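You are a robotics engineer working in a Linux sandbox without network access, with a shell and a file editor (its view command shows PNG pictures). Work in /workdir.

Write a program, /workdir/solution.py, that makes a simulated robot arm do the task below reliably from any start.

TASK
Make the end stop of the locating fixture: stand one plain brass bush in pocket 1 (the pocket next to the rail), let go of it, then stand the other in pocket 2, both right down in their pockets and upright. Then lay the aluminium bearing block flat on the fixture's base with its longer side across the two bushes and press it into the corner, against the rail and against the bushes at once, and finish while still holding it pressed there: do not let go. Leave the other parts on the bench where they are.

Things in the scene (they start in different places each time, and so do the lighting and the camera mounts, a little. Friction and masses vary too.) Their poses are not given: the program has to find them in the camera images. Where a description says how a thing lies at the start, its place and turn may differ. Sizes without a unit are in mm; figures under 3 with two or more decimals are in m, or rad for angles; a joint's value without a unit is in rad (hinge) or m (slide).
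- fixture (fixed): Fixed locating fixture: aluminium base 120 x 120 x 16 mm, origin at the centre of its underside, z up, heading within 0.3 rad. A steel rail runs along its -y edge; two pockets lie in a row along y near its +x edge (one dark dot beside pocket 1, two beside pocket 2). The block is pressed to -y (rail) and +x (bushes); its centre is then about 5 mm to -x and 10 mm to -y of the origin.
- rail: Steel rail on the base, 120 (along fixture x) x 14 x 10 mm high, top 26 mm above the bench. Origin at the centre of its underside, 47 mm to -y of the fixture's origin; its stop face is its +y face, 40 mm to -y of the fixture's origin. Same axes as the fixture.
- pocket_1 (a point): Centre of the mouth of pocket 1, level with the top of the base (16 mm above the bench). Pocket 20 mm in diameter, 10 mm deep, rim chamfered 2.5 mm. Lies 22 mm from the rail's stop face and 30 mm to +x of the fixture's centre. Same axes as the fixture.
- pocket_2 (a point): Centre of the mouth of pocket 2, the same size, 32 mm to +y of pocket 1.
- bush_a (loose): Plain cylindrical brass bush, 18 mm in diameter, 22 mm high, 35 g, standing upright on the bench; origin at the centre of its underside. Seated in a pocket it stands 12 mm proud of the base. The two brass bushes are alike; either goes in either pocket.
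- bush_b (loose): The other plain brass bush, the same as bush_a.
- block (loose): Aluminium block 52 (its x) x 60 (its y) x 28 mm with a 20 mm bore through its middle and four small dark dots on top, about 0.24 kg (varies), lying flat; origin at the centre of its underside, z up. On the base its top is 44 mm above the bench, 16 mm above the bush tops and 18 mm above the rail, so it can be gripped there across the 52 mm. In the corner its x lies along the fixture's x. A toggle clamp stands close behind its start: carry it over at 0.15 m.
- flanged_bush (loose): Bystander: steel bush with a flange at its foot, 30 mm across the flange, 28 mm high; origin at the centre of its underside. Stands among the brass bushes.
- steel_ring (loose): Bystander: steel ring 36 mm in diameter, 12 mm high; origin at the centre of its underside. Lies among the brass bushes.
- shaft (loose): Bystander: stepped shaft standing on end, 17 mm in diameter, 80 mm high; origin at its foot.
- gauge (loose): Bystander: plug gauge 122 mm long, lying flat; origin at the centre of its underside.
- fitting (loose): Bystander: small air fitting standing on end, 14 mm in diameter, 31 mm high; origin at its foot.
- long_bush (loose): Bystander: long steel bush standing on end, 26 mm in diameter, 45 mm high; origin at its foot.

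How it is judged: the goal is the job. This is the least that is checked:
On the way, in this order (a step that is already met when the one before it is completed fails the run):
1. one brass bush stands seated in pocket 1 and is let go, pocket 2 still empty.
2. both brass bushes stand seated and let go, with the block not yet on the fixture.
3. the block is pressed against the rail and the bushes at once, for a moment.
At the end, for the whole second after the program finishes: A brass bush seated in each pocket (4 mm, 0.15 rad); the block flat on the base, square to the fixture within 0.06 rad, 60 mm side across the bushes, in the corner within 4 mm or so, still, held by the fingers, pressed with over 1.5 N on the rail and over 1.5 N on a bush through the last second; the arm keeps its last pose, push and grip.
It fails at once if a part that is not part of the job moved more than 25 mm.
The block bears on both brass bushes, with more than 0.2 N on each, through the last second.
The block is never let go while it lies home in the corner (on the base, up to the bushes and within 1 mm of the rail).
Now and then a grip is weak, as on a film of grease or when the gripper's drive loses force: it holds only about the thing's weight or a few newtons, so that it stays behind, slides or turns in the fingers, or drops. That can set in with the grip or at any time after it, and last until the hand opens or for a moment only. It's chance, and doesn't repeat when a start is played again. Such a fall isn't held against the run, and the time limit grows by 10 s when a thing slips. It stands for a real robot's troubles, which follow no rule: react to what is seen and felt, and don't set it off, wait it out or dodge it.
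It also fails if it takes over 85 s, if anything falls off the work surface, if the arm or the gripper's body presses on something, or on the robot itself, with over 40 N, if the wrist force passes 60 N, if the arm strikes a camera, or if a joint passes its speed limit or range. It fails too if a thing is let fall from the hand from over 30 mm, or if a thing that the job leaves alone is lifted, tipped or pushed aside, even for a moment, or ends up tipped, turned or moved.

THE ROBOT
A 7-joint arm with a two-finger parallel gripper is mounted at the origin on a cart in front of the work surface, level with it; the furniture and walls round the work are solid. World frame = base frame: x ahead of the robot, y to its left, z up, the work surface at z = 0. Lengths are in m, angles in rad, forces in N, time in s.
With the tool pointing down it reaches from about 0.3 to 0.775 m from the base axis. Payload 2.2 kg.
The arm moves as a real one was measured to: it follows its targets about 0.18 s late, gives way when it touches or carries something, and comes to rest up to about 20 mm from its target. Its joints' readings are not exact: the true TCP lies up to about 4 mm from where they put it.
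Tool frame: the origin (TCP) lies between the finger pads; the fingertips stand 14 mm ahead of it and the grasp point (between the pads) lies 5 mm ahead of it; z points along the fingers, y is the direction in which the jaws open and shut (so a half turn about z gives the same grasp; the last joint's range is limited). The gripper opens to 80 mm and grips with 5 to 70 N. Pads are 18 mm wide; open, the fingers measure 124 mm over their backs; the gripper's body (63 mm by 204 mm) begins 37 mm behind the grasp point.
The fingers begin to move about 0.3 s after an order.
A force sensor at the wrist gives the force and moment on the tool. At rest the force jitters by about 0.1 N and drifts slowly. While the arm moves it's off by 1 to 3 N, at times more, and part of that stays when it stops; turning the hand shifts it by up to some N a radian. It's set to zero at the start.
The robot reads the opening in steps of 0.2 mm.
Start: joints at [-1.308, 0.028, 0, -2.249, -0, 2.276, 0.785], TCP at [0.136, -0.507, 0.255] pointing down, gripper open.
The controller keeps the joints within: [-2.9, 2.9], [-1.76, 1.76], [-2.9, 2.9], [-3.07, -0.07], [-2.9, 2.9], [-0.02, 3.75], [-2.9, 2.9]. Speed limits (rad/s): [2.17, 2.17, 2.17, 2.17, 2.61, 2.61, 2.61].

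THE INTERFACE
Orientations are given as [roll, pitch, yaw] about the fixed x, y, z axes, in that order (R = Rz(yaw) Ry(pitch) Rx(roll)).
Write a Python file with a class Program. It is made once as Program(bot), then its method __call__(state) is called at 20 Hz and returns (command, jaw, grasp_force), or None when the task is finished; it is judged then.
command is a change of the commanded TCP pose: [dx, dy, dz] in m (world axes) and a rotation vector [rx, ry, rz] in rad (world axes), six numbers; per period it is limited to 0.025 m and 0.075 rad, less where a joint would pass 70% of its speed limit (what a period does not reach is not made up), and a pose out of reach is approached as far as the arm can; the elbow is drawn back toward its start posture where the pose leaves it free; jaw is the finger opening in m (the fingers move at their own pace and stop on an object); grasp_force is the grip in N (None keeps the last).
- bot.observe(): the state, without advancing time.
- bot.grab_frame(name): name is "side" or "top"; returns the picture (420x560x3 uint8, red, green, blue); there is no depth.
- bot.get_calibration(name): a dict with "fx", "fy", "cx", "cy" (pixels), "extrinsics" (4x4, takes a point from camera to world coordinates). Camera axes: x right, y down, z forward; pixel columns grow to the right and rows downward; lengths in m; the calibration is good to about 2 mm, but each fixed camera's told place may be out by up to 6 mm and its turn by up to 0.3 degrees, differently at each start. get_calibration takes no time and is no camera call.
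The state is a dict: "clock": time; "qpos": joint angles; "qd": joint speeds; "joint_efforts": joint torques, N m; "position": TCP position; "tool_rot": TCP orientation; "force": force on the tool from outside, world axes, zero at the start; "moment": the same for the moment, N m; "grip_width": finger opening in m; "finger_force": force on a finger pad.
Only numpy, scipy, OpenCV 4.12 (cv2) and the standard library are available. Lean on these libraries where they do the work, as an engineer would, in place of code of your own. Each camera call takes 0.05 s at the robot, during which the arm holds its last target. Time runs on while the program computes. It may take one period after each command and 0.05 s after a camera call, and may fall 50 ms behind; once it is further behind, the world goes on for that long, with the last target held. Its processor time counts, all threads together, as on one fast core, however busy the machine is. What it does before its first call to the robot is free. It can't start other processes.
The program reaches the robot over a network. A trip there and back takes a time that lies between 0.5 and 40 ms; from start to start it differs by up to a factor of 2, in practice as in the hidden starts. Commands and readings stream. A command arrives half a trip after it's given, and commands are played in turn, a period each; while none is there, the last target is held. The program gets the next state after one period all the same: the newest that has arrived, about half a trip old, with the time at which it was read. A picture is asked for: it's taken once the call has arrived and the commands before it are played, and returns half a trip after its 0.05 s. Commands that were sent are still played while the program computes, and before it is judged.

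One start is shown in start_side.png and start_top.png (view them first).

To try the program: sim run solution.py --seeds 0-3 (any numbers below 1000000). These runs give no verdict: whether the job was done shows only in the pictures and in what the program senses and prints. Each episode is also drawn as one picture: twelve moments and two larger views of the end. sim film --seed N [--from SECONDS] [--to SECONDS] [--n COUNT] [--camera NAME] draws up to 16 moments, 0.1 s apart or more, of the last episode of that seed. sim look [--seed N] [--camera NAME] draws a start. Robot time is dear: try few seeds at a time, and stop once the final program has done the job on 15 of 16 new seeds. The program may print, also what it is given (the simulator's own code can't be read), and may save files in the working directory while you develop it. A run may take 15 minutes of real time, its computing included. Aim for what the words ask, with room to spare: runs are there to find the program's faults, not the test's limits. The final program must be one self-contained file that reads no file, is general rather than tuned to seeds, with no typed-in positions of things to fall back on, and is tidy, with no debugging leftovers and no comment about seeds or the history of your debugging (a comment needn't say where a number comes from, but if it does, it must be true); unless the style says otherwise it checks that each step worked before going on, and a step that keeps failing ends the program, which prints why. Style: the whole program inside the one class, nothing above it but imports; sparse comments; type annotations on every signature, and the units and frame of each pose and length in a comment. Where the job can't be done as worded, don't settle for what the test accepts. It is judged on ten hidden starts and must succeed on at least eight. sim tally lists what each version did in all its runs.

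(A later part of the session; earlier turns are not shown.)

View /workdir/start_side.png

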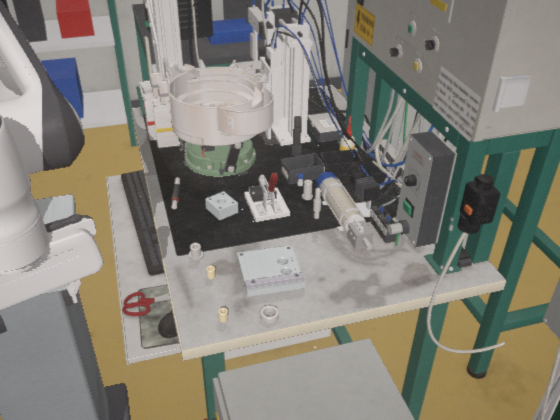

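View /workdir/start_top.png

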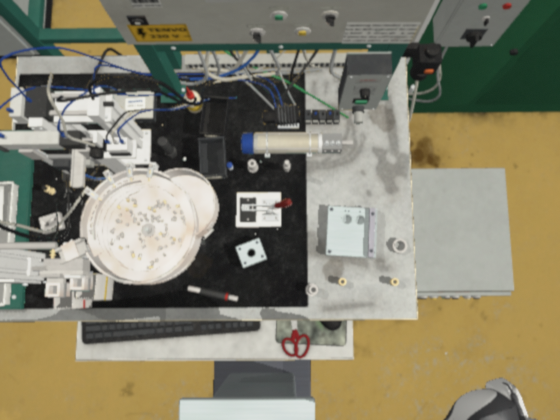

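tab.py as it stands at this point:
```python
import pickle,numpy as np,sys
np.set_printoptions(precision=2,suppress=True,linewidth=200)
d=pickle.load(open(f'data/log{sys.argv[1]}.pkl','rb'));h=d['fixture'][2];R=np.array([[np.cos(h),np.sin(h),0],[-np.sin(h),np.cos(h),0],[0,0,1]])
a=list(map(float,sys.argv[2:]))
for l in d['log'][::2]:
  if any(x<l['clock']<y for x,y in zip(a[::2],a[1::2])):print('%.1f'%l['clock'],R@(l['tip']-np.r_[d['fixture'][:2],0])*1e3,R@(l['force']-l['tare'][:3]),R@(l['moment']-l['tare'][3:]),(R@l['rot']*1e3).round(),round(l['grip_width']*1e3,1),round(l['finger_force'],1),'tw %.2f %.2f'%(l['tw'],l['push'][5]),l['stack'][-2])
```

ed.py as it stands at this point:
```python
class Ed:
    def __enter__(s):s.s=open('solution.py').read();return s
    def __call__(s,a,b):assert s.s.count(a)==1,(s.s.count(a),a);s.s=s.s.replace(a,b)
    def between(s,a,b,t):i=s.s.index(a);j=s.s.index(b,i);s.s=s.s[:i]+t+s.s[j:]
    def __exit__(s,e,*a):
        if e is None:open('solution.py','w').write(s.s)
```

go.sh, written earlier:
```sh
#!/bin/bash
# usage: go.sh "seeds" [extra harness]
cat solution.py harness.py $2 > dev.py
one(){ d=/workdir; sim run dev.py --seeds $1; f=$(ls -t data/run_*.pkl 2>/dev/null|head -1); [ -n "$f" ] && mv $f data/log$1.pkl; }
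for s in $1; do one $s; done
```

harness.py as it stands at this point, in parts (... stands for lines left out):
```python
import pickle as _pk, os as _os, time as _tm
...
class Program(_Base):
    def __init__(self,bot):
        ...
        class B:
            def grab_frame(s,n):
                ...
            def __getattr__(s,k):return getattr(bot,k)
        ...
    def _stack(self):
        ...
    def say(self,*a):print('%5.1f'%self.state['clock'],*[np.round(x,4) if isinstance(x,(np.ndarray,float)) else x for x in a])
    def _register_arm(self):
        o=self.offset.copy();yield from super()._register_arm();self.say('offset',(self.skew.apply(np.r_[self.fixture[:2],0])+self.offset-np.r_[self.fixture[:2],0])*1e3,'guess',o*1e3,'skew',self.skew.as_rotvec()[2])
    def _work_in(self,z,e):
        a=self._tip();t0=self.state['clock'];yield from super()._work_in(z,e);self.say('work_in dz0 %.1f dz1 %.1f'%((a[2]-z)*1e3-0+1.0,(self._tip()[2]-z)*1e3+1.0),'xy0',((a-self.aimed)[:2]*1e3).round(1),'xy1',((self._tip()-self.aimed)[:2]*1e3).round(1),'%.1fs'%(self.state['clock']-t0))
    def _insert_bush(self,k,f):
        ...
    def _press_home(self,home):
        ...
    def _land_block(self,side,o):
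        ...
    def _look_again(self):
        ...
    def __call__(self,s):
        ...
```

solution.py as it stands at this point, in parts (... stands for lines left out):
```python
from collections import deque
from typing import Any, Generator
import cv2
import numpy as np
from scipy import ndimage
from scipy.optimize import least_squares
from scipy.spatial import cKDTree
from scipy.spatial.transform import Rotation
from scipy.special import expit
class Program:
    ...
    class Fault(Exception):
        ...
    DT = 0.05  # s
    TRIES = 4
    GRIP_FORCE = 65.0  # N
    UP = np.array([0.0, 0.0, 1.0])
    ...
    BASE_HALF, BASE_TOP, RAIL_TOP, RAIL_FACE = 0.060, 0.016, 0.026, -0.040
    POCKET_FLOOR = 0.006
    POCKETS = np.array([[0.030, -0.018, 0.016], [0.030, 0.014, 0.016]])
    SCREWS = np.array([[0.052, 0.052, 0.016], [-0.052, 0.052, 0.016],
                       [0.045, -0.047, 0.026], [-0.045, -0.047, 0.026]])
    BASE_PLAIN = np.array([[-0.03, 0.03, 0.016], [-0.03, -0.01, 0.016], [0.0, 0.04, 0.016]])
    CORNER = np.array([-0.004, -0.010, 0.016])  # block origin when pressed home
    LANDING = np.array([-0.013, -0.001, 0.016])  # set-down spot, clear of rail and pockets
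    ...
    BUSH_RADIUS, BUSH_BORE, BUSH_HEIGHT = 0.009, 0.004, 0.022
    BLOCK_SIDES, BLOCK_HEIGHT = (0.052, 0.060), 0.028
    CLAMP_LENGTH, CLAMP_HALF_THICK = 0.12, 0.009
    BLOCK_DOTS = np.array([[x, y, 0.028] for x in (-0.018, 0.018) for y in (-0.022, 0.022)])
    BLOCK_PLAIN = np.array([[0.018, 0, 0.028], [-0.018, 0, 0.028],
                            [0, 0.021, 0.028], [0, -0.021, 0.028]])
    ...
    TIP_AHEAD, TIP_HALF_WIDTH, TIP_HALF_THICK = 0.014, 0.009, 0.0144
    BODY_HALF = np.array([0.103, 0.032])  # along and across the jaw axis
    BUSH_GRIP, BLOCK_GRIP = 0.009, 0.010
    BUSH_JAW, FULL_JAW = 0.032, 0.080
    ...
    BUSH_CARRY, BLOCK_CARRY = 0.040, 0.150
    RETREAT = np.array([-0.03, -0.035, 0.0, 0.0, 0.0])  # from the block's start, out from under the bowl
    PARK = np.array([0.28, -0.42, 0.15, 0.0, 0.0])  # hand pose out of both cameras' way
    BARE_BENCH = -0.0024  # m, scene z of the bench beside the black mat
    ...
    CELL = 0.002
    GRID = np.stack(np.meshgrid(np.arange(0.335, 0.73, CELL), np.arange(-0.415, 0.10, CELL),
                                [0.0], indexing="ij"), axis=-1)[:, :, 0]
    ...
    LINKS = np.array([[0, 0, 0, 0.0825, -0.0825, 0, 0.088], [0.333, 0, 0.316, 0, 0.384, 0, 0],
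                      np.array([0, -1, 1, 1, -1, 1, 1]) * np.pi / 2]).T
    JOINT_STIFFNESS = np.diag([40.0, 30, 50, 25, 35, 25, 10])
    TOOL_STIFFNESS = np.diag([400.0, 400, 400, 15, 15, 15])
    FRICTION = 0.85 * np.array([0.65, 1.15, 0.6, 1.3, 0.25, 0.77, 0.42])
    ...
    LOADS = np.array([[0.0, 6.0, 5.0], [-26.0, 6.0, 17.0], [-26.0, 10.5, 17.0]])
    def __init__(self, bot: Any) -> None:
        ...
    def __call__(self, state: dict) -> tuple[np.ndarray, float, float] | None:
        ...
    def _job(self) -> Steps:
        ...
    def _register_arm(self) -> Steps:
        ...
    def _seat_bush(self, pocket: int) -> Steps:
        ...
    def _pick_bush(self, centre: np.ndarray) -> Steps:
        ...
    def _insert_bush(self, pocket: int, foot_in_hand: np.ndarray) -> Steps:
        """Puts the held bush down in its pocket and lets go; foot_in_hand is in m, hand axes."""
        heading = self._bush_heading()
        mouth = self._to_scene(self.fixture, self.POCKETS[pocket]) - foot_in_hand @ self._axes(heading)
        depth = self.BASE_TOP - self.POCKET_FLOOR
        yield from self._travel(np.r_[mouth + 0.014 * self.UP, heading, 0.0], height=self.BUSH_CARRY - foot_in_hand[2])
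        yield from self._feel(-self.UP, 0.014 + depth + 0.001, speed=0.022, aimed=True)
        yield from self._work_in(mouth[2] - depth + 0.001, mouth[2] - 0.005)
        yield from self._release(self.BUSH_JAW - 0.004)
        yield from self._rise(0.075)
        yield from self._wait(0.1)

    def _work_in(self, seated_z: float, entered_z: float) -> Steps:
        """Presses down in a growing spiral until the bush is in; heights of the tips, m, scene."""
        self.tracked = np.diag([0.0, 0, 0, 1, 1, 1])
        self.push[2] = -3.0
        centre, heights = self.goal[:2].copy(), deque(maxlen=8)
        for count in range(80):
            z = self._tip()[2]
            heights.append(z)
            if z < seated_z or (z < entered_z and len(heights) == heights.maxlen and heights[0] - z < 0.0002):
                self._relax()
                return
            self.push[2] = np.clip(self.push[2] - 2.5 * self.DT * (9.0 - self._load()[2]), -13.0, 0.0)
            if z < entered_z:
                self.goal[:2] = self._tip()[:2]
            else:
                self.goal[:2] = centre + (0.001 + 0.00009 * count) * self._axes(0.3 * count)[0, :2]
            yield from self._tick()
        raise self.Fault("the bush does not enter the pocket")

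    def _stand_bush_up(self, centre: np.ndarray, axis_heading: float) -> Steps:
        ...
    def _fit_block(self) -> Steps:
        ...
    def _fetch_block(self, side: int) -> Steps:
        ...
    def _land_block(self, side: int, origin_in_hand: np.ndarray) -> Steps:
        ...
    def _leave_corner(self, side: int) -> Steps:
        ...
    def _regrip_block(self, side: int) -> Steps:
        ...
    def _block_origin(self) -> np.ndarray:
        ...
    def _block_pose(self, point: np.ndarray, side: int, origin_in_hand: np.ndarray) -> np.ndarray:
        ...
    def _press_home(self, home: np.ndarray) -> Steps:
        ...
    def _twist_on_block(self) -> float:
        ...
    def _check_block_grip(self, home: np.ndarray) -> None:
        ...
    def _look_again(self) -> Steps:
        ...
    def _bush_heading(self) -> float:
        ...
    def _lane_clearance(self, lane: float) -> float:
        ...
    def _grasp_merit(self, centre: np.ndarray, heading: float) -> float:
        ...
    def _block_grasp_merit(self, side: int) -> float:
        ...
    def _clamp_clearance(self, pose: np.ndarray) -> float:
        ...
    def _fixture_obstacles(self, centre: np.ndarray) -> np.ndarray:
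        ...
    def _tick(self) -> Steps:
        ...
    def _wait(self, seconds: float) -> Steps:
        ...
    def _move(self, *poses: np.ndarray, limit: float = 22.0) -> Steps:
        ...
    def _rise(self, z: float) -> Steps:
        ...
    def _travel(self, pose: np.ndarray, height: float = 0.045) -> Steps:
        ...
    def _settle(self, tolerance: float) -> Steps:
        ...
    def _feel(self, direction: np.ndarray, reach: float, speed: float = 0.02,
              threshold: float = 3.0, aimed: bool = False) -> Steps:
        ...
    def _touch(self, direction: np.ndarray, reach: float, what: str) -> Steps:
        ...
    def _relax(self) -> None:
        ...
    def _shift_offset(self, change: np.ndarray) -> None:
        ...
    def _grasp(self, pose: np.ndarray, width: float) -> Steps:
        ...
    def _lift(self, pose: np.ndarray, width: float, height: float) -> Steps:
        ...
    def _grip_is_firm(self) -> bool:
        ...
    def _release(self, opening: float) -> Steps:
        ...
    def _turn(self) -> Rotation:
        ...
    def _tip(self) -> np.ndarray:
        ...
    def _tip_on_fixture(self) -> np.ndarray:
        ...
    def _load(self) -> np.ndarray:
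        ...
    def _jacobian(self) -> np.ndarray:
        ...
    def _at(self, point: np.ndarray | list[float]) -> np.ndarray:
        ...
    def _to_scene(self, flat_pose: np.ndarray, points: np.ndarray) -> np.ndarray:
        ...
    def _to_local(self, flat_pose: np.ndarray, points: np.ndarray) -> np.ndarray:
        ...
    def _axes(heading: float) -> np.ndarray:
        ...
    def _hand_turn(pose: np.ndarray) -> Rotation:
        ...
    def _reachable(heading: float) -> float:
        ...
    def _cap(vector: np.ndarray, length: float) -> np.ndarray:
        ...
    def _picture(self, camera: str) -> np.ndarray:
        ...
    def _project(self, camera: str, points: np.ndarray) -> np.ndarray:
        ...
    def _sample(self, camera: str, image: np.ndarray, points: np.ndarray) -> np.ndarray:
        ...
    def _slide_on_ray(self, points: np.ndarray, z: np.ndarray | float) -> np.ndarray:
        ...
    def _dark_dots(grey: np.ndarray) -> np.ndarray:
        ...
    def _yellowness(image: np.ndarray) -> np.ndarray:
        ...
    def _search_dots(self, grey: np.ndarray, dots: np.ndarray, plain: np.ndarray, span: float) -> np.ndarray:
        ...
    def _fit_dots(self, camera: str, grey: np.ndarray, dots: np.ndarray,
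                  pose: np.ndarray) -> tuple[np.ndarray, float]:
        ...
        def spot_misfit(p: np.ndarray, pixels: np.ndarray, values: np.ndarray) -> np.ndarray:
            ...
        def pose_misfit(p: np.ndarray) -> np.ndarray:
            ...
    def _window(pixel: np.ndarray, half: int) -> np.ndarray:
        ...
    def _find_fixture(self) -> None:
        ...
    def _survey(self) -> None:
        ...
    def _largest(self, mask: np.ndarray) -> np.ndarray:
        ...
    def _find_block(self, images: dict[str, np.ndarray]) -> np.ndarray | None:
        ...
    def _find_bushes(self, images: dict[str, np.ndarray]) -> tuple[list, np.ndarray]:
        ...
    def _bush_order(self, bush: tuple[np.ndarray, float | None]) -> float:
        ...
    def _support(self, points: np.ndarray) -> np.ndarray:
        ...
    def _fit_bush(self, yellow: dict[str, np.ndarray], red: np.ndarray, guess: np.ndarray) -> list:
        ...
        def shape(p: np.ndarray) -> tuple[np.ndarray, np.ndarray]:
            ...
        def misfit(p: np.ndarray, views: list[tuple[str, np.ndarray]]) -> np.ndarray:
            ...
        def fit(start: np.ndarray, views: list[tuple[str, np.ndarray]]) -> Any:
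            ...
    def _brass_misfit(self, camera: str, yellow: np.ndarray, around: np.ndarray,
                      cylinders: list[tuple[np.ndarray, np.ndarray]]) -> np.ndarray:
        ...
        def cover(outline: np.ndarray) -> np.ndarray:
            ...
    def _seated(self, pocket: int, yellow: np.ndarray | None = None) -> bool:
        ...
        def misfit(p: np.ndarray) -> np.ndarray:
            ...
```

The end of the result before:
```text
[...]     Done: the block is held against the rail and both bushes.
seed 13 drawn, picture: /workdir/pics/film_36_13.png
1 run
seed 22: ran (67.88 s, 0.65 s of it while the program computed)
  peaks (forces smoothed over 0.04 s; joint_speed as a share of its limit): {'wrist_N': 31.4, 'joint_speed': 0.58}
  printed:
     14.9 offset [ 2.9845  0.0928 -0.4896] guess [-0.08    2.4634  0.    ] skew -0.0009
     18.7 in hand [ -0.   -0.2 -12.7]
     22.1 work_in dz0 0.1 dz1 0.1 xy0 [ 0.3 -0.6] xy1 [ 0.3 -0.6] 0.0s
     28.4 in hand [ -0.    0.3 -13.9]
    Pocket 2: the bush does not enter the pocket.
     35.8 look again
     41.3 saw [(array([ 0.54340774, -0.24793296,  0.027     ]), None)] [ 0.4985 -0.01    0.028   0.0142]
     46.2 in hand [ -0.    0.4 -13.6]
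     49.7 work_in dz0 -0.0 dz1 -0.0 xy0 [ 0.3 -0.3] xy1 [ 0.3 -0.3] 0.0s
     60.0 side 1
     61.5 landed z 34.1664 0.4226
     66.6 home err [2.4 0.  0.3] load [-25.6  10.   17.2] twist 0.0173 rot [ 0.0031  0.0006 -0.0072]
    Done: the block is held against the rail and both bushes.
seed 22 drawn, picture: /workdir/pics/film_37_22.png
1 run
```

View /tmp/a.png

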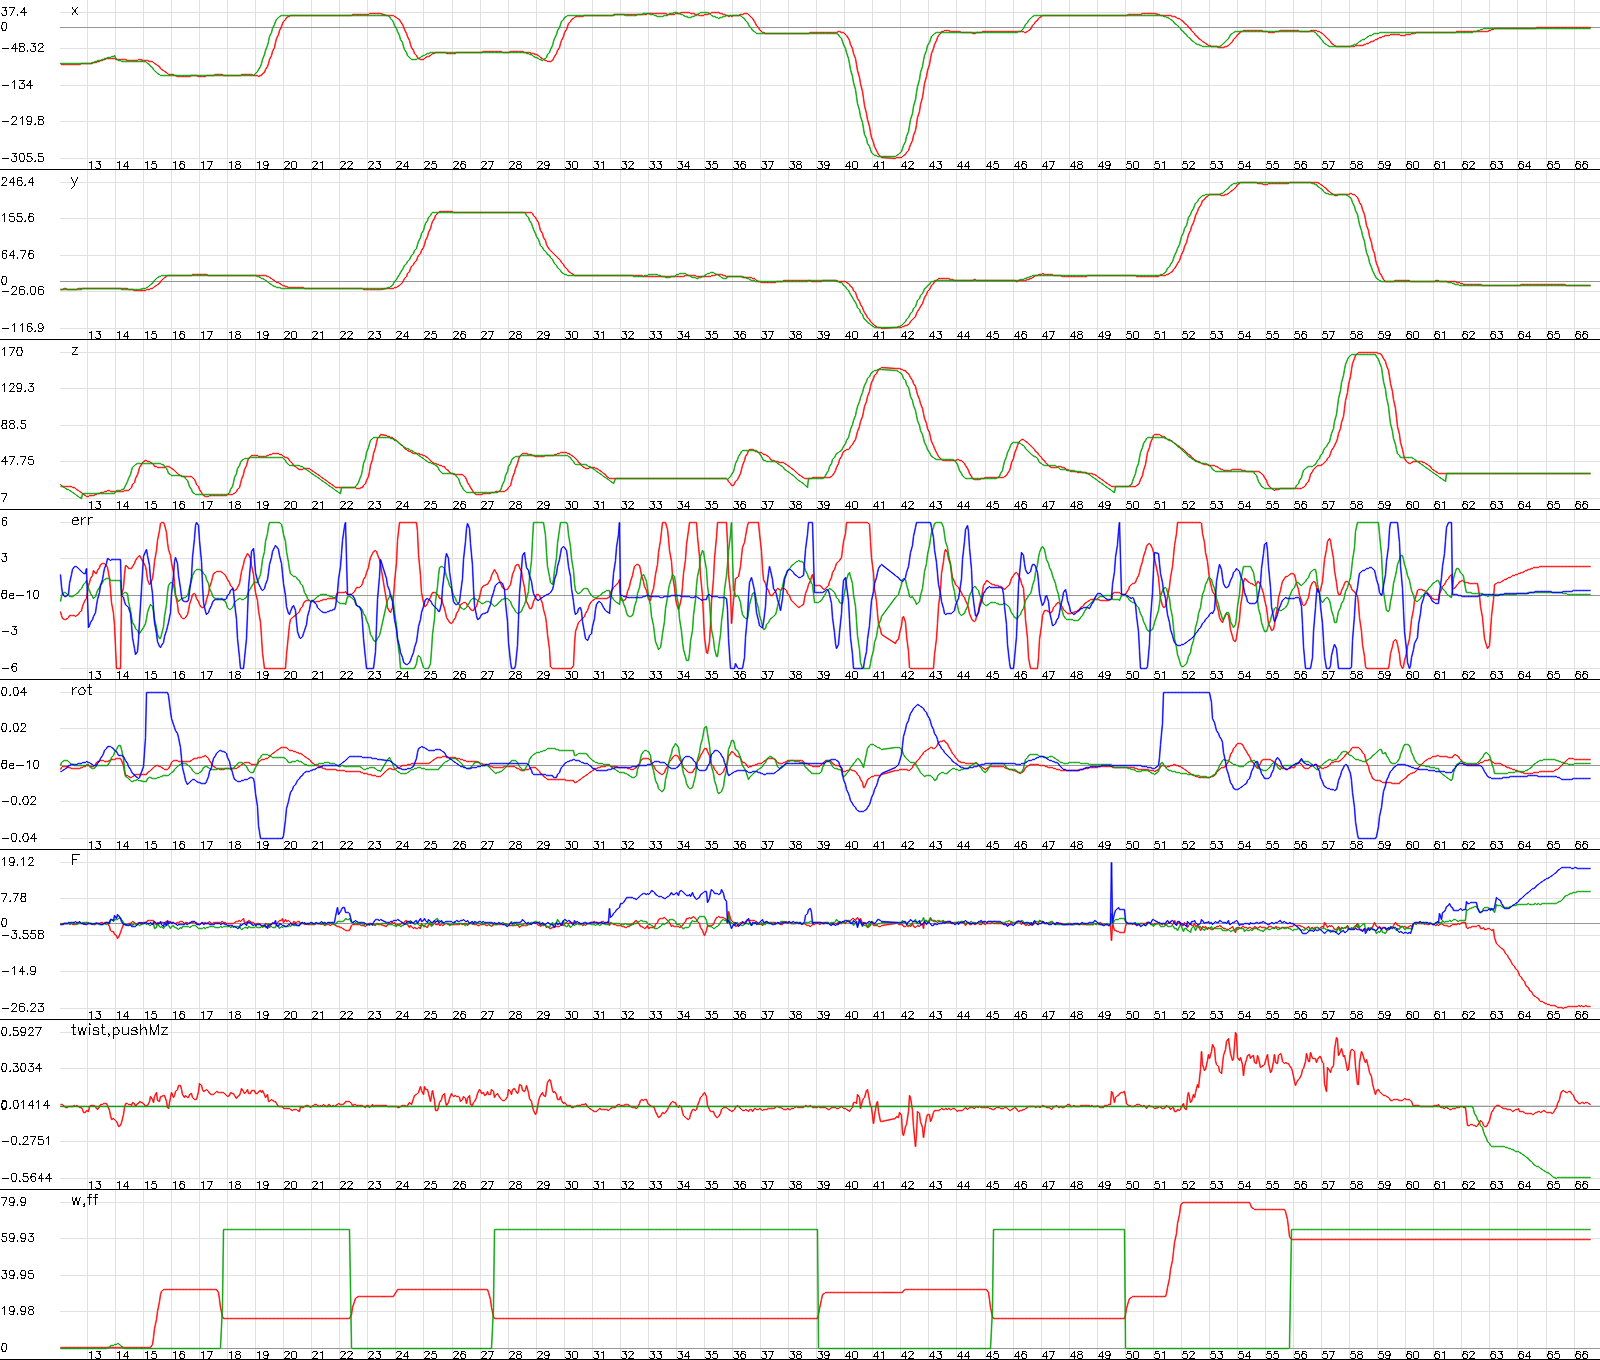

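```bash
cd /workdir; python3 tab.py 22 26.3 27.8 31.0 36.0 38.3 39.3| cut -c1-110; echo; python3 tab.py 13 35.5 38.2 42.3 45 | cut -c1-130; python3 -c "
import pickle,numpy as np
np.set_printoptions(precision=3,suppress=True,linewidth=200)
for s in (13,22):
  L=pickle.load(open(f'data/log{s}.pkl','rb'))['log']
  for a,b in zip(L,L[1:]):
    if (a['finger_force']>30)!=(b['finger_force']>30) or ('_touch' in a['stack'] and '_touch' not in b['stack']):print(s,round(b['clock'],1),b['qpos'],b['slip'].round(1))
"
```

```text
26.4 [-57.88 170.42  32.77] [-0.35 -0.14  0.87] [ 0.03 -0.    0.03] [ 3. -0. -1.] 32.0 0.0 tw 0.06 0.00 _move
26.5 [-57.82 170.41  29.97] [-0.14 -0.45  0.72] [ 0.02 -0.01  0.02] [ 2. -2. -2.] 32.0 0.0 tw 0.07 0.00 _move
26.6 [-58.06 170.73  24.63] [-0.59 -0.34  0.82] [0.04 0.01 0.02] [ 2. -2. -2.] 32.0 0.0 tw 0.06 0.00 _move
26.7 [-58.39 171.11  18.37] [0.05 0.21 0.43] [0.03 0.01 0.02] [ 2. -2. -2.] 32.0 0.0 tw 0.02 0.00 _wait
26.8 [-58.47 171.3   13.57] [-0.15  0.01  0.16] [0.02 0.   0.02] [ 2.  0. -1.] 32.0 0.0 tw 0.03 0.00 _wait
26.9 [-58.13 171.22  11.29] [-0.38 -0.05  0.43] [ 0.03 -0.    0.03] [ 2.  1. -1.] 32.0 0.0 tw 0.07 0.00 _wait
27.0 [-57.45 171.02  11.06] [-0.75 -0.    0.5 ] [0.02 0.   0.03] [ 2.  1. -1.] 32.0 0.0 tw 0.13 0.00 _grasp
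27.1 [-56.66 170.85  11.43] [-0.44 -0.24  0.36] [ 0.02 -0.    0.03] [ 1. -0. -0.] 32.0 0.0 tw 0.11 0.00 _grasp
27.2 [-56.42 170.93  11.52] [-0.43  0.13  0.43] [0.03 0.01 0.02] [ 0. -0. -0.] 32.0 0.0 tw 0.09 0.00 _grasp
27.3 [-56.33 171.04  11.58] [-0.62  0.11  0.28] [0.03 0.01 0.02] [-0. -0.  0.] 32.0 0.0 tw 0.12 0.00 _grasp
27.4 [-55.91 170.93  12.22] [-0.54 -0.11  0.22] [0.04 0.01 0.02] [-1. -2.  1.] 26.6 0.0 tw 0.10 0.00 _grasp
27.5 [-55.31 170.69  13.19] [-0.22 -0.28  0.08] [-0.   -0.06  0.02] [-2. -3.  1.] 17.3 22.3 tw 0.12 0.00 _gras
27.6 [-55.27 170.67  13.81] [-0.43 -0.3   0.14] [ 0.02 -0.02  0.01] [-2. -4.  1.] 16.3 65.0 tw 0.09 0.00 _gras
27.7 [-55.88 170.92  14.01] [-0.34  0.14  0.18] [ 0.03 -0.01  0.02] [-2. -4.  1.] 16.3 65.0 tw 0.09 0.00 _move
27.8 [-56.44 171.15  14.02] [-0.21 -0.07 -0.14] [0.02 0.   0.02] [-2. -3.  1.] 16.3 65.0 tw 0.06 0.00 _move
31.1 [29.58 13.53 40.83] [ 0.68 -0.27  0.3 ] [-0.02 -0.01 -0.02] [-2.  3. -2.] 16.3 65.0 tw -0.03 0.00 _feel
31.2 [29.66 13.56 39.83] [ 0.33 -0.42  0.35] [-0.01 -0.01 -0.02] [-1.  2. -3.] 16.3 65.0 tw -0.04 0.00 _feel
31.3 [29.66 13.73 37.84] [ 0.01 -0.53  0.34] [-0.02  0.   -0.  ] [-1.  1. -3.] 16.3 65.0 tw -0.01 0.00 _feel
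31.4 [29.64 13.92 35.34] [0.65 0.28 0.11] [-0.01 -0.   -0.02] [-1.  1. -3.] 16.3 65.0 tw -0.02 0.00 _feel
31.5 [29.65 14.06 32.76] [ 0.03 -0.23  0.4 ] [-0.01  0.01 -0.01] [-0.  1. -3.] 16.3 65.0 tw -0.02 0.00 _feel
31.6 [29.69 14.1  30.34] [ 0.51 -0.34  0.34] [-0.01  0.   -0.01] [-0.  1. -3.] 16.3 65.0 tw -0.03 0.00 _feel
31.7 [30.1  13.72 29.15] [0.34 0.08 1.88] [ 0.04 -0.   -0.  ] [-1. -1. -2.] 16.3 65.0 tw -0.01 0.00 _feel
31.8 [30.54 13.36 29.13] [-0.17 -0.    3.24] [ 0.07  0.08 -0.01] [-1. -2. -2.] 16.3 65.0 tw -0.00 0.00 _feel
31.9 [30.83 13.15 29.08] [-0.53 -0.08  4.35] [0.1  0.11 0.  ] [-2. -3. -1.] 16.3 65.0 tw 0.01 0.00 _work_in
32.0 [31.18 12.98 29.07] [-0.66 -0.12  5.13] [0.08 0.14 0.01] [-2. -4. -1.] 16.3 65.0 tw 0.02 0.00 _work_in
32.1 [31.34 12.95 29.04] [-0.93 -0.19  6.11] [ 0.04  0.19 -0.  ] [-2. -4. -1.] 16.3 65.0 tw 0.01 0.00 _work_in
32.2 [31.34 12.97 28.98] [-1.11 -0.06  7.53] [0.04 0.25 0.01] [-2. -4. -1.] 16.3 65.0 tw 0.02 0.00 _work_in
32.3 [31.37 12.95 28.94] [-1.01 -0.31  7.99] [0.05 0.2  0.01] [-3. -5. -1.] 16.3 65.0 tw 0.02 0.00 _work_in
32.4 [31.32 12.97 28.92] [-0.44 -0.46  8.01] [0.02 0.09 0.  ] [-3. -6. -1.] 16.3 65.0 tw -0.00 0.00 _work_in
32.5 [31.26 12.91 28.89] [ 0.15 -0.19  7.91] [ 0.09 -0.08  0.  ] [-3. -6. -1.] 16.3 65.0 tw -0.01 0.00 _work_i
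32.6 [31.22 12.87 28.91] [ 0.81 -0.12  7.32] [ 0.07 -0.23  0.  ] [-3. -5. -1.] 16.3 65.0 tw -0.01 0.00 _work_i
32.7 [31.28 12.69 28.92] [-0.2   0.61  8.35] [ 0.31 -0.01  0.01] [ 1.  0. -0.] 16.3 65.0 tw 0.02 0.00 _work_in
32.8 [31.39 12.59 28.94] [-1.01  1.    9.09] [0.28 0.14 0.  ] [ 4.  5. -0.] 16.3 65.0 tw 0.06 0.00 _work_in
32.9 [31.94 12.25 29.  ] [-1.55  0.78  9.3 ] [0.24 0.27 0.01] [ 5.  7. -0.] 16.3 65.0 tw 0.05 0.00 _work_in
33.0 [32.72 11.83 29.04] [-0.73  0.16  9.37] [ 0.11  0.19 -0.  ] [5. 7. 0.] 16.3 65.0 tw 0.04 0.00 _work_in
33.1 [33.13 11.85 29.02] [-1.15 -0.34  9.71] [ 0.07  0.3  -0.  ] [4. 4. 0.] 16.3 65.0 tw 0.01 0.00 _work_in
33.2 [34.04 12.01 28.99] [-1.23 -0.85  9.82] [-0.13  0.27  0.  ] [-1. -3.  1.] 16.3 65.0 tw 0.00 0.00 _work_in
33.3 [34.14 12.21 28.97] [-0.21 -1.56  9.04] [-0.25  0.03 -0.  ] [-4. -8.  2.] 16.3 65.0 tw -0.04 0.00 _work_i
33.4 [34.04 12.22 28.95] [ 1.19 -1.36  8.47] [-0.24 -0.25 -0.01] [ -7. -12.   2.] 16.3 65.0 tw -0.08 0.00 _wor
33.5 [33.79 12.25 28.93] [ 1.46 -0.57  8.31] [-0.09 -0.35 -0.01] [ -8. -13.   1.] 16.3 65.0 tw -0.06 0.00 _wor
33.6 [33.47 12.22 28.95] [ 1.9  -0.38  7.69] [-0.04 -0.4  -0.01] [ -7. -12.   1.] 16.3 65.0 tw -0.05 0.00 _wor
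33.7 [32.31 11.92 28.98] [0.96 0.4  8.33] [ 0.13 -0.26 -0.01] [-2. -3. -0.] 16.3 65.0 tw -0.02 0.00 _work_in
33.8 [31.77 10.94 29.01] [0.17 1.18 8.75] [ 0.25 -0.09 -0.02] [ 2.  3. -2.] 16.3 65.0 tw 0.01 0.00 _work_in
33.9 [31.93 10.61 29.06] [-0.63  1.23  9.07] [ 0.24  0.2  -0.02] [ 6.  8. -2.] 16.3 65.0 tw 0.04 0.00 _work_in
34.0 [32.72 10.21 29.09] [-0.91  0.71  9.2 ] [ 0.13  0.28 -0.  ] [ 7. 10. -2.] 16.3 65.0 tw 0.04 0.00 _work_in
34.1 [33.75 10.27 29.1 ] [-0.96 -0.27  8.6 ] [-0.06  0.23 -0.  ] [ 6.  9. -1.] 16.3 65.0 tw -0.01 0.00 _work_i
34.2 [35.31 10.92 29.01] [-0.95 -0.82 10.29] [-0.16  0.24 -0.01] [2. 1. 1.] 16.3 65.0 tw -0.01 0.00 _work_in
34.3 [36.25 12.13 28.99] [-0.12 -1.43  9.57] [-0.31  0.08 -0.02] [-2. -5.  4.] 16.3 65.0 tw -0.07 0.00 _work_i
34.4 [36.06 12.9  28.97] [ 1.5  -1.37  8.83] [-0.23 -0.3  -0.02] [-5. -9.  5.] 16.3 65.0 tw -0.09 0.00 _work_i
34.5 [35.07 13.48 28.95] [ 1.87 -0.82  8.87] [-0.11 -0.38 -0.02] [ -7. -12.   5.] 16.3 65.0 tw -0.09 0.00 _wor
34.6 [33.83 13.51 28.91] [1.9  0.89 9.74] [ 0.21 -0.39 -0.02] [ -6. -11.   3.] 16.3 65.0 tw -0.03 0.00 _work_i
34.7 [32.42 12.93 28.95] [1.54 0.54 7.82] [ 0.13 -0.31 -0.02] [-3. -5.  1.] 16.3 65.0 tw -0.03 0.00 _work_in
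34.8 [30.64 11.38 28.91] [0.66 1.35 7.63] [ 0.4  -0.15 -0.01] [ 2.  2. -2.] 16.3 65.0 tw 0.01 0.00 _work_in
34.9 [30.1  10.68 28.73] [-1.12  2.15  9.15] [ 0.49  0.33 -0.02] [ 7. 10. -3.] 16.3 65.0 tw 0.07 0.00 _work_in
35.0 [30.3  10.65 28.7 ] [-2.98  2.15  9.59] [ 0.51  0.72 -0.01] [11. 16. -3.] 16.3 65.0 tw 0.11 0.00 _work_in
35.1 [30.77 10.91 28.77] [-2.25  1.09  9.84] [ 0.33  0.47 -0.03] [13. 19. -2.] 16.3 65.0 tw 0.08 0.00 _work_in
35.2 [33.46 11.64 29.12] [-0.66 -1.05  7.77] [-0.11  0.16 -0.  ] [7. 9. 1.] 16.3 65.0 tw -0.02 0.00 _work_in
35.3 [36.33 13.44 28.99] [-0.57 -0.99 10.45] [-0.19  0.22  0.  ] [ 0. -1.  6.] 16.3 65.0 tw -0.03 0.00 _work_i
35.4 [37.23 14.92 28.97] [ 0.72 -1.43  9.47] [-0.3  -0.12 -0.01] [-4. -8.  8.] 16.3 65.0 tw -0.06 0.00 _work_i
35.5 [36.48 15.38 28.95] [ 1.8  -0.82  9.32] [-0.13 -0.38 -0.01] [ -7. -13.   8.] 16.3 65.0 tw -0.09 0.00 _wor
35.6 [34.34 15.72 28.93] [1.81 0.45 9.35] [ 0.08 -0.36 -0.01] [ -8. -14.   7.] 16.3 65.0 tw -0.05 0.00 _work_i
35.7 [32.61 14.48 28.87] [1.95 1.11 9.26] [ 0.23 -0.39 -0.02] [ -6. -11.   3.] 16.3 65.0 tw -0.01 0.00 _work_i
35.8 [30.05 12.47 28.8 ] [1.32 1.   6.78] [ 0.19 -0.24 -0.02] [-1. -2. -2.] 16.3 65.0 tw -0.00 0.00 _work_in
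35.9 [27.53 10.55 25.52] [3.62 2.44 0.97] [ 0.75 -0.8  -0.05] [ 6.  7. -6.] 16.3 65.0 tw -0.02 0.00 _move
36.0 [27.87 11.28 21.16] [ 0.91  0.25 -1.46] [ 0.04 -0.17 -0.03] [10. 12. -5.] 16.3 65.0 tw -0.03 0.00 _move
38.4 [-14.     1.81  33.21] [ 0.11  0.44 -0.05] [-0. -0. -0.] [3. 1. 1.] 16.3 65.0 tw -0.01 0.00 _feel
38.5 [-13.9    1.73  30.76] [ 0.11  0.15 -0.36] [-0.01 -0.02 -0.01] [2. 1. 1.] 16.3 65.0 tw -0.01 0.00 _feel
38.6 [-13.28   1.29  29.3 ] [ 0.02 -0.11  0.71] [-0.02 -0.06  0.01] [ 1. -1.  1.] 16.3 65.0 tw 0.00 0.00 _feel
38.7 [-12.5   0.7  29.2] [-0.52  0.37  3.23] [0.07 0.09 0.  ] [ 0. -2.  1.] 16.3 65.0 tw -0.00 0.00 _feel
38.8 [-11.81   0.21  29.17] [-1.03  0.53  4.74] [0.12 0.16 0.01] [-1. -4.  1.] 16.3 65.0 tw 0.01 0.00 _release
38.9 [-11.33  -0.14  29.35] [-0.14  0.23  0.15] [-0.01  0.01 -0.  ] [-2. -5.  1.] 16.3 65.0 tw -0.00 0.00 _rel
39.0 [-11.32  -0.15  29.36] [-0.08  0.24  0.26] [ 0.01 -0.   -0.  ] [-2. -5.  1.] 16.3 65.0 tw -0.01 0.00 _rel
39.1 [-11.32  -0.15  29.36] [-0.08  0.38  0.21] [0.02 0.01 0.  ] [-2. -5.  1.] 18.2 0.0 tw -0.00 0.00 _release
39.2 [-11.45  -0.01  29.38] [0.02 0.24 0.37] [ 0.01  0.   -0.  ] [-1. -3.  1.] 26.3 0.0 tw -0.01 0.00 _release
39.3 [-11.65   0.4   29.5 ] [ 0.25 -0.09  0.11] [ 0.  0. -0.] [2. 0. 1.] 30.0 0.0 tw -0.01 0.00 _move

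35.5 [-127.21  215.26   38.89] [-1.4  -0.34  0.94] [-0.01  0.02 -0.02] [-3.  4.  1.] 79.9 0.0 tw 0.32 0.00 _move
35.6 [-119.38  223.54   39.33] [-0.75 -0.26  1.1 ] [ 0.03 -0.02 -0.01] [-2.  3.  1.] 79.9 0.0 tw 0.19 0.00 _move
35.7 [-111.85  231.97   39.38] [-0.52 -0.3   1.29] [ 0.08 -0.05 -0.01] [-2.  2.  2.] 79.9 0.0 tw 0.26 0.00 _move
35.8 [-106.35  238.06   38.93] [0.05 0.13 1.03] [ 0.09 -0.07 -0.01] [-2.  2.  3.] 79.9 0.0 tw -0.00 0.00 _settle
35.9 [-103.61  240.58   38.13] [-0.2  -0.27  0.19] [ 0.08 -0.06  0.01] [-2.  2.  3.] 79.9 0.0 tw 0.06 0.00 _settle
36.0 [-103.38  240.71   37.18] [-0.17 -0.63  0.29] [ 0.06 -0.05  0.01] [-1.  3.  4.] 79.9 0.0 tw 0.13 0.00 _settle
36.1 [-103.78  240.75   36.57] [-0.31 -0.85  0.38] [ 0.02 -0.01 -0.  ] [-1.  4.  4.] 79.9 0.0 tw 0.17 0.00 _move
36.2 [-103.51  240.71   36.42] [-0.58 -0.58  0.43] [ 0.02 -0.02  0.  ] [-1.  3.  3.] 74.5 0.0 tw 0.16 0.00 _move
36.3 [-103.08  240.62   35.93] [-0.22 -0.39  0.46] [ 0.05 -0.02  0.01] [-2.  0.  3.] 68.8 0.0 tw 0.12 0.00 _move
36.4 [-103.16  240.31   33.91] [-0.19 -0.55  0.66] [ 0.05 -0.03  0.01] [-2. -2.  3.] 68.1 0.0 tw 0.11 0.00 _move
36.5 [-103.95  239.76   29.63] [ 0.05 -0.62  0.49] [ 0.04 -0.02  0.  ] [-2. -3.  1.] 68.1 0.0 tw 0.04 0.00 _move
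36.6 [-105.25  239.26   23.95] [-0.6  -0.21  0.5 ] [ 0.03 -0.   -0.01] [-2. -2. -0.] 68.1 0.0 tw 0.14 0.00 _wait
36.7 [-106.09  238.99   19.03] [-1.29 -0.25  0.12] [ 0.03 -0.   -0.02] [-2. -1. -1.] 68.1 0.0 tw 0.23 0.00 _wait
36.8 [-106.15  238.94   16.39] [-0.63  0.08  0.1 ] [ 0.05  0.02 -0.01] [-2.  2. -1.] 68.1 0.0 tw 0.11 0.00 _wait
36.9 [-105.08  238.81   16.  ] [-0.42  0.09  0.02] [ 0.05 -0.01 -0.  ] [-2.  1. -1.] 68.1 0.0 tw 0.10 0.00 _grasp
37.0 [-103.64  238.72   16.61] [-0.89 -0.22  0.61] [ 0.04 -0.01 -0.01] [-2. -1. -1.] 68.1 0.0 tw 0.22 0.00 _grasp
37.1 [-102.59  238.88   17.07] [-0.73 -0.54  0.58] [ 0.03 -0.03 -0.01] [-2. -2. -0.] 68.1 0.0 tw 0.22 0.00 _grasp
37.2 [-102.24  239.21   17.23] [-0.61 -0.3   0.57] [ 0.04 -0.02 -0.03] [-2. -1.  0.] 68.1 0.0 tw 0.20 0.00 _grasp
37.3 [-102.21  239.57   17.24] [-0.85 -0.46  0.37] [ 0.04  0.01 -0.02] [-1. -0.  1.] 62.7 0.0 tw 0.24 0.00 _grasp
37.4 [-102.29  239.91   17.31] [-1.35 -0.29  0.04] [ 0.07  0.11 -0.02] [-1.  0.  2.] 53.1 0.2 tw 0.37 0.00 _grasp
37.5 [-102.33  240.02   17.32] [-0.44 -0.3  -0.95] [ 0.01 -0.1  -0.02] [-1.  0.  2.] 51.5 65.0 tw 0.15 0.00 _grasp
37.6 [-102.64  240.08   17.33] [-0.34 -0.24 -0.95] [ 0.   -0.12 -0.01] [-1.  1.  2.] 51.5 65.0 tw 0.09 0.00 _move
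37.7 [-103.36  240.21   17.36] [-0.55 -0.27 -1.68] [ 0.03 -0.09 -0.02] [-1.  1.  2.] 51.5 65.0 tw 0.15 0.00 _move
37.8 [-104.14  240.37   17.48] [-0.96 -0.4  -2.69] [ 0.05 -0.01 -0.01] [-1.  2.  2.] 51.5 65.0 tw 0.24 0.00 _move
37.9 [-104.73  240.49   18.69] [-0.9  -0.14 -2.93] [ 0.04 -0.01 -0.01] [-0.  3.  2.] 51.5 65.0 tw 0.25 0.00 _move
38.0 [-104.65  240.52   22.69] [-1.   -0.32 -3.14] [ 0.04 -0.   -0.01] [-0.  4.  1.] 51.5 65.0 tw 0.19 0.00 _move
38.1 [-103.89  240.44   29.33] [-0.58 -0.36 -2.78] [ 0.04 -0.03 -0.  ] [0. 4. 1.] 51.5 65.0 tw 0.25 0.00 _move
42.3 [-13.    -0.38  44.12] [-0.03 -0.13  0.26] [-0.01  0.05  0.01] [ 3. -1. -3.] 51.5 65.0 tw 0.01 0.00 _feel
42.4 [-13.27  -0.23  41.62] [ 0.43 -0.31  0.4 ] [-0.    0.05  0.01] [ 3. -1. -3.] 51.5 65.0 tw 0.01 0.00 _feel
42.5 [-13.46  -0.05  39.04] [ 0.33 -0.35 -0.01] [-0.    0.03  0.  ] [ 4. -1. -3.] 51.5 65.0 tw 0.01 0.00 _feel
42.6 [-13.49   0.04  36.63] [ 0.18 -0.21  0.1 ] [-0.01  0.05  0.01] [ 4. -1. -3.] 51.5 65.0 tw 0.01 0.00 _feel
42.7 [-13.4    0.05  34.41] [-0.01  0.07  0.11] [-0.01  0.03  0.01] [ 4. -2. -3.] 51.5 65.0 tw 0.00 0.00 _feel
42.8 [-12.87  -0.15  33.6 ] [-0.25  0.08  2.6 ] [ 0.05  0.2  -0.01] [ 4. -3. -3.] 51.5 65.0 tw -0.00 0.00 _feel
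42.9 [-12.51  -0.38  33.58] [-0.33  0.21  3.67] [0.1  0.25 0.  ] [ 4. -4. -3.] 51.5 65.0 tw 0.01 0.00 _feel
43.0 [-12.25  -0.57  33.57] [-0.63  0.37  4.95] [0.13 0.32 0.01] [ 4. -4. -3.] 51.5 65.0 tw -0.00 0.00 _press_home
43.1 [-12.06  -0.69  33.43] [-0.42  0.35  5.61] [ 0.17  0.3  -0.01] [ 3. -5. -3.] 51.5 65.0 tw -0.01 0.00 _press_home
43.2 [-11.87  -0.86  33.42] [-0.6   0.71  5.08] [ 0.17  0.26 -0.  ] [ 3. -5. -3.] 51.5 65.0 tw 0.00 0.00 _press_home
43.3 [-11.48  -1.52  33.4 ] [-0.43  0.54  3.97] [0.15 0.05 0.01] [ 5. -3. -4.] 51.5 65.0 tw 0.01 0.00 _press_home
43.4 [-10.83  -3.04  33.37] [-0.1   0.51  4.22] [0.17 0.04 0.01] [ 5. -3. -5.] 51.5 65.0 tw 0.01 0.00 _press_home
43.5 [-10.42  -4.99  33.37] [0.27 0.67 4.55] [0.19 0.02 0.01] [ 5. -3. -5.] 51.5 65.0 tw 0.01 0.00 _press_home
43.6 [-10.28  -7.14  33.37] [0.29 1.25 5.16] [0.21 0.03 0.02] [ 4. -3. -5.] 51.5 65.0 tw 0.01 0.00 _press_home
43.7 [-10.47  -9.33  33.37] [0.61 0.83 4.98] [0.23 0.03 0.01] [ 2. -3. -6.] 51.5 65.0 tw 0.00 0.00 _press_home
43.8 [-10.97 -10.96  33.36] [1.62 3.52 5.42] [ 0.89 -0.27 -0.07] [ 1. -3. -6.] 51.5 65.0 tw -0.03 0.00 _press_home
43.9 [-10.97 -10.96  33.36] [0.85 2.61 5.07] [ 0.62 -0.1  -0.05] [ 1. -3. -6.] 51.5 65.0 tw -0.07 0.00 _press_home
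44.0 [-10.99 -10.99  33.36] [1.13 3.25 4.98] [ 0.75 -0.14 -0.07] [ 1. -3. -6.] 51.5 65.0 tw -0.08 0.00 _press_home
44.1 [-11.   -11.03  33.37] [1.19 3.83 5.14] [ 0.89 -0.19 -0.08] [ 0. -3. -6.] 51.5 65.0 tw -0.09 0.00 _press_home
44.2 [-11.02 -11.07  33.37] [1.47 4.21 4.78] [ 0.95 -0.25 -0.07] [ 0. -3. -6.] 51.5 65.0 tw -0.08 0.00 _press_home
44.3 [-11.04 -11.12  33.38] [1.76 4.43 4.43] [ 1.03 -0.34 -0.06] [ 0. -2. -5.] 51.5 65.0 tw -0.09 0.00 _press_home
44.4 [-11.08 -11.19  33.37] [1.95 4.76 4.64] [ 1.11 -0.35 -0.07] [-0. -2. -5.] 51.5 65.0 tw -0.09 0.00 _press_home
44.5 [-11.13 -11.27  33.37] [2.08 4.84 4.64] [ 1.13 -0.33 -0.07] [-0. -2. -5.] 51.5 65.0 tw -0.08 -0.03 _press_home
44.6 [-11.1  -11.35  33.38] [0.7  4.15 4.35] [ 0.99 -0.1  -0.09] [-0. -2. -5.] 51.5 65.0 tw -0.10 -0.06 _press_home
44.7 [-11.06 -11.68  33.32] [-0.78  3.81  4.72] [ 0.86  0.19 -0.1 ] [ 0.  0. -4.] 51.5 65.0 tw -0.13 -0.11 _press_home
44.8 [-11.02 -12.31  33.18] [-1.77  4.35  4.87] [ 0.88  0.35 -0.1 ] [ 1.  3. -4.] 51.5 65.0 tw -0.15 -0.16 _press_home
44.9 [-10.55 -13.06  33.02] [-1.99  4.2   4.82] [ 0.9   0.38 -0.11] [ 1.  6. -6.] 51.5 65.0 tw -0.16 -0.21 _press_home
13 6.0 [-0.53   0.729  0.124 -1.851 -0.166  2.571 -1.171] [ 0.5  0.7 -0.5  1.  -0.7  0.5 -0.6]
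13 8.3 [-0.459  0.822  0.055 -1.641 -0.057  2.454 -1.258] [-0.7  0.3 -1.  -0.3  0.8  0.  -0.6]
13 10.4 [-0.505  0.643  0.024 -1.987 -0.029  2.623 -1.342] [-0.8  0.4 -1.   0.4  1.  -0.7 -0.6]
13 13.8 [-0.492  0.593  0.009 -2.115 -0.012  2.7   -1.354] [ 0.7  0.6  0.4  0.2  0.4 -0.2  0.9]
13 17.8 [-0.389  0.473 -0.009 -2.394  0.021  2.871 -1.094] [ 1.  -1.   0.2 -1.  -0.3 -0.8 -0.1]
13 22.4 [-0.391  0.776 -0.014 -1.739  0.017  2.517 -1.092] [-1.   1.   0.   1.  -0.4  0.1 -0.4]
13 27.0 [-0.565  0.467 -0.007 -2.405  0.011  2.877 -1.261] [-1.  -1.   1.  -1.   1.  -0.5 -1. ]
13 31.7 [-0.36   0.742 -0.    -1.806 -0.001  2.549 -1.038] [ 0.7  1.  -0.7  1.  -0.7  0.2  0.7]
13 37.5 [-0.027  0.398 -0.002 -2.519 -0.001  2.916 -0.429] [-1.  -1.   1.  -1.   1.  -0.8  0.6]
22 6.1 [-0.556  0.694  0.124 -1.921 -0.17   2.607 -1.288] [ 0.5  0.7 -0.5  1.  -0.7  0.4 -0.2]
22 8.3 [-0.478  0.778  0.061 -1.727 -0.065  2.495 -1.361] [-0.7  0.3 -1.  -0.3  0.8  0.1 -0.7]
22 10.6 [-0.537  0.622  0.027 -2.028 -0.029  2.639 -1.471] [-0.8  0.3 -1.   0.3  0.9 -0.5 -0.7]
22 14.0 [-0.53   0.584  0.008 -2.136 -0.013  2.711 -1.5  ] [ 0.7  0.6 -0.8  0.3 -0.5 -0.3  0.8]
22 17.9 [-0.454  0.513 -0.055 -2.311  0.084  2.825 -0.974] [ 0.3 -1.  -1.  -0.9 -0.1 -1.   0.2]
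22 22.4 [-0.431  0.739  0.017 -1.812 -0.025  2.553 -1.088] [ 0.   1.  -0.2  1.   0.3 -0.1 -0.8]
22 27.5 [-0.199  0.447  0.006 -2.436 -0.012  2.887 -0.868] [ 0.9 -1.  -0.9 -1.  -0.8 -0.5  1. ]
22 39.1 [-0.431  0.62   0.    -2.009  0.002  2.634 -1.118] [ 0.6  0.8 -1.   0.9 -1.  -1.  -0.1]
22 45.3 [-0.434  0.623  0.008 -2.001 -0.011  2.624 -1.103] [ 0.8  0.5 -0.8 -0.2 -0.7 -0.4  1. ]
22 50.0 [-0.382  0.699  0.008 -1.89  -0.011  2.59  -1.05 ] [-0.9  1.   1.   1.   1.   0.1 -1. ]
22 55.9 [ 0.066  0.477 -0.069 -2.35   0.096  2.825  0.685] [ 0.1 -1.   0.9 -1.   0.2 -0.4 -0.3]
```

```bash
cd /workdir; python3 - <<'E'
from ed import Ed
with Ed() as r:
    r.between('        """Presses down in a growing spiral','        raise self.Fault("the bush does not enter','''        """Presses down in a growing spiral until the bush is in; heights of the tips, m, scene."""
        self.tracked = np.diag([1.0, 1, 0, 1, 1, 1])
        self.push[2] = -3.0
        heights = deque(maxlen=8)
        for count in range(90):
            z = self._tip()[2]
            heights.append(z)
            if z < seated_z or (z < entered_z and len(heights) == heights.maxlen and heights[0] - z < 0.0002):
                self._relax()
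                return
            self.push[2] = np.clip(self.push[2] - 2.5 * self.DT * (8.0 - self._load()[2]), -12.0, 0.0)
            if z < entered_z:
                self.goal[:2] = self._tip()[:2]
            else:
                # Wider along the pads, where the jaws have not centred the bush.
                swing = (0.003 + 0.00006 * count) * self._axes(-np.pi / 2 + 0.25 * count)[0] * [0.65, 1.0, 0.0]
                self.goal[:2] = (mouth + swing @ self._axes(self.goal[3]))[:2]
            yield from self._tick()
''')
    r('''    def _work_in(self, seated_z: float, entered_z: float) -> Steps:
        """Presses down in a growing spiral until the bush is in; heights of the tips, m, scene."""
''','''    def _work_in(self, mouth: np.ndarray, depth: float) -> Steps:
        """Presses down in a growing spiral until the bush is in. With the tips at mouth (m, scene)
        its foot should be at the mouth of a pocket that is depth (m) deep."""
        seated_z, entered_z = mouth[2] - depth + 0.001, mouth[2] - depth / 2
''')
    r("self._work_in(mouth[2] - depth + 0.001, mouth[2] - 0.005)","self._work_in(mouth, depth)")
s=open('harness.py').read()
s=s.replace("def _work_in(self,z,e):","def _work_in(self,m,e):").replace("a=self._tip();t0","z=m[2]-.009;a=self._tip();t0").replace("super()._work_in(z,e)","super()._work_in(m,e)")
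open('harness.py','w').write(s)
E
./go.sh "1 3 8 9 11 21" 2>&1 | grep -v "^1 run"
```

```text
seed 1: ran (51.53 s, 0.38 s of it while the program computed)
  peaks (forces smoothed over 0.04 s; joint_speed as a share of its limit): {'wrist_N': 30.38, 'joint_speed': 0.44}
  printed:
     15.1 offset [ 5.5933 -9.6725 -0.4481] guess [ 3.0711 -6.9381  0.    ] skew -0.0048
     19.1 in hand [ -0.    0.7 -13.3]
     23.9 work_in dz0 9.3 dz1 0.3 xy0 [ 1.  -0.3] xy1 [-1.5 -0.7] 1.8s
     29.9 in hand [ -0.    1.2 -13.9]
     33.6 work_in dz0 -0.7 dz1 -0.7 xy0 [ 0.3 -0.5] xy1 [ 0.3 -0.5] 0.0s
     43.6 side 0
     45.0 landed z 33.9091 0.4354
     50.2 home err [ 1.1 -2.5  0.3] load [-25.5   9.8  16.4] twist -0.0326 rot [ 0.0014  0.0021 -0.0245]
    Done: the block is held against the rail and both bushes.
seed 1 drawn, picture: /workdir/pics/film_38_1.png
seed 3: ran (85.24 s, 0.7 s of it while the program computed)
  peaks (forces smoothed over 0.04 s; joint_speed as a share of its limit): {'wrist_N': 30.82, 'joint_speed': 0.7}
  printed:
     14.4 offset [ 0.5936  2.9849 -0.4947] guess [ 0.6529 -0.2607  0.    ] skew -0.0083
     19.0 in hand [ -0.   -1.5 -14.1]
     23.7 work_in dz0 9.3 dz1 -0.8 xy0 [ 0.7 -0.9] xy1 [-1.7  0.4] 1.5s
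     29.7 in hand [ -0.    0.  -13.4]
     33.3 work_in dz0 -0.7 dz1 -0.7 xy0 [ 0.2 -0.6] xy1 [ 0.2 -0.6] 0.0s
    Block: the part has slipped out of the fingers.
     40.5 look again
     43.2 saw [] [ 0.4792 -0.0378  0.028  -0.1806]
     52.9 side 0
     54.3 landed z 33.7136 0.3413
    Pressing: the load on the block does not hold.
     63.0 landed z 33.3323 -0.0399
    Pressing: the block slips in the fingers.
     67.2 landed z 33.447 0.0748
    Pressing: the block slips in the fingers.
    Block: the block does not stay pressed.
     69.7 look again
     71.8 saw [] [ 0.5608 -0.2086  0.044   0.1072]
     77.4 side 0
     78.8 landed z 33.5186 -0.032
     83.9 home err [ 1.2 -0.9  0.5] load [-25.8   9.6  16.5] twist 0.0047 rot [ 0.0019  0.0009 -0.0125]
    Done: the block is held against the rail and both bushes.
    weak at [(40.0, 49), (40.4, 13), (63.4, 39), (63.8, 39), (64.2, 39), (64.6, 39)]
seed 3 drawn, picture: /workdir/pics/film_39_3.png
seed 8: ran (52.14 s, 0.39 s of it while the program computed)
  peaks (forces smoothed over 0.04 s; joint_speed as a share of its limit): {'wrist_N': 31.2, 'joint_speed': 0.42}
  printed:
     14.7 offset [ 1.7446  0.3026 -0.5054] guess [ 0.6356 -3.2845  0.    ] skew -0.0025
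     18.5 in hand [ -0.   -0.5 -13.3]
     23.1 work_in dz0 9.2 dz1 -0.0 xy0 [ 1.  -0.2] xy1 [-1.7 -1.5] 1.6s
     29.5 in hand [ -0.    1.4 -13.9]
     33.6 work_in dz0 -0.7 dz1 -0.7 xy0 [ 0.2 -0.2] xy1 [ 0.2 -0.2] 0.0s
     44.0 side 0
     45.4 landed z 34.0039 0.441
     50.8 home err [ 1.2 -2.1  0.2] load [-25.9   9.7  17. ] twist 0.0899 rot [ 0.0001  0.0018 -0.0203]
    Done: the block is held against the rail and both bushes.
seed 8 drawn, picture: /workdir/pics/film_40_8.png
seed 9: ran (15.87 s, 0.18 s of it while the program computed)
  peaks (forces smoothed over 0.04 s; joint_speed as a share of its limit): {'wrist_N': 11.84, 'joint_speed': 0.32}
  printed:
    Stopped: the side of the base is not felt where it should be.
seed 9 drawn, picture: /workdir/pics/film_41_9.png
seed 11: ran (74.31 s, 0.58 s of it while the program computed)
  peaks (forces smoothed over 0.04 s; joint_speed as a share of its limit): {'wrist_N': 32.8, 'joint_speed': 0.39}
  printed:
     14.6 offset [ 8.4772 -0.6659 -0.5979] guess [4.7909 3.5622 0.    ] skew -0.0046
     18.7 in hand [ -0.   -0.5 -12.8]
     22.2 work_in dz0 0.0 dz1 0.0 xy0 [ 0.4 -1.1] xy1 [ 0.4 -1.1] 0.0s
     28.1 in hand [ -0.    0.9 -14. ]
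     31.8 work_in dz0 -0.9 dz1 -0.9 xy0 [ 0.8 -0.4] xy1 [ 0.8 -0.4] 0.0s
     41.9 side 0
     43.3 landed z 34.0562 0.1112
    Pressing: the load on the block does not hold.
     51.7 landed z 33.3646 -0.5804
    Pressing: the block slips in the fingers.
     55.6 landed z 33.5806 -0.3643
    Pressing: the block slips in the fingers.
    Block: the block does not stay pressed.
     58.0 look again
     60.1 saw [] [ 0.5438 -0.1635  0.044  -0.2125]
     65.7 side 0
     67.1 landed z 33.6256 -0.0826
     72.9 home err [ 1.5 -1.2  0.5] load [-25.9   9.8  16.5] twist -0.0095 rot [ 0.0021  0.0018 -0.0143]
    Done: the block is held against the rail and both bushes.
seed 11 drawn, picture: /workdir/pics/film_42_11.png
seed 21: ran (57.74 s, 0.4 s of it while the program computed)
  peaks (forces smoothed over 0.04 s; joint_speed as a share of its limit): {'wrist_N': 30.72, 'joint_speed': 0.51}
  printed:
     15.0 offset [-4.162  -7.8349 -0.3973] guess [-6.4167 -6.1503  0.    ] skew -0.0012
    The grip is weak: putting the part back.
    The grip is weak: putting the part back.
     25.8 in hand [  0.   -0.5 -14. ]
     29.5 work_in dz0 0.4 dz1 0.4 xy0 [0.3 0.4] xy1 [0.3 0.4] 0.0s
     35.4 in hand [ -0.   -2.5 -13.9]
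     39.0 work_in dz0 9.2 dz1 -0.6 xy0 [ 0.6 -1. ] xy1 [-1.4 -1.9] 0.4s
     49.9 side 1
     51.4 landed z 34.0572 0.4054
     56.4 home err [1.6 0.1 0.4] load [-25.6   9.8  16.5] twist -0.0495 rot [-0.0002  0.0015  0.0005]
    Done: the block is held against the rail and both bushes.
    weak at [(18.2, 27), (18.6, 7), (19.0, 7), (19.4, 7), (19.8, 7), (22.1, 28), (22.5, 28), (22.9, 28), (23.3, 28)]
seed 21 drawn, picture: /workdir/pics/film_43_21.png
```

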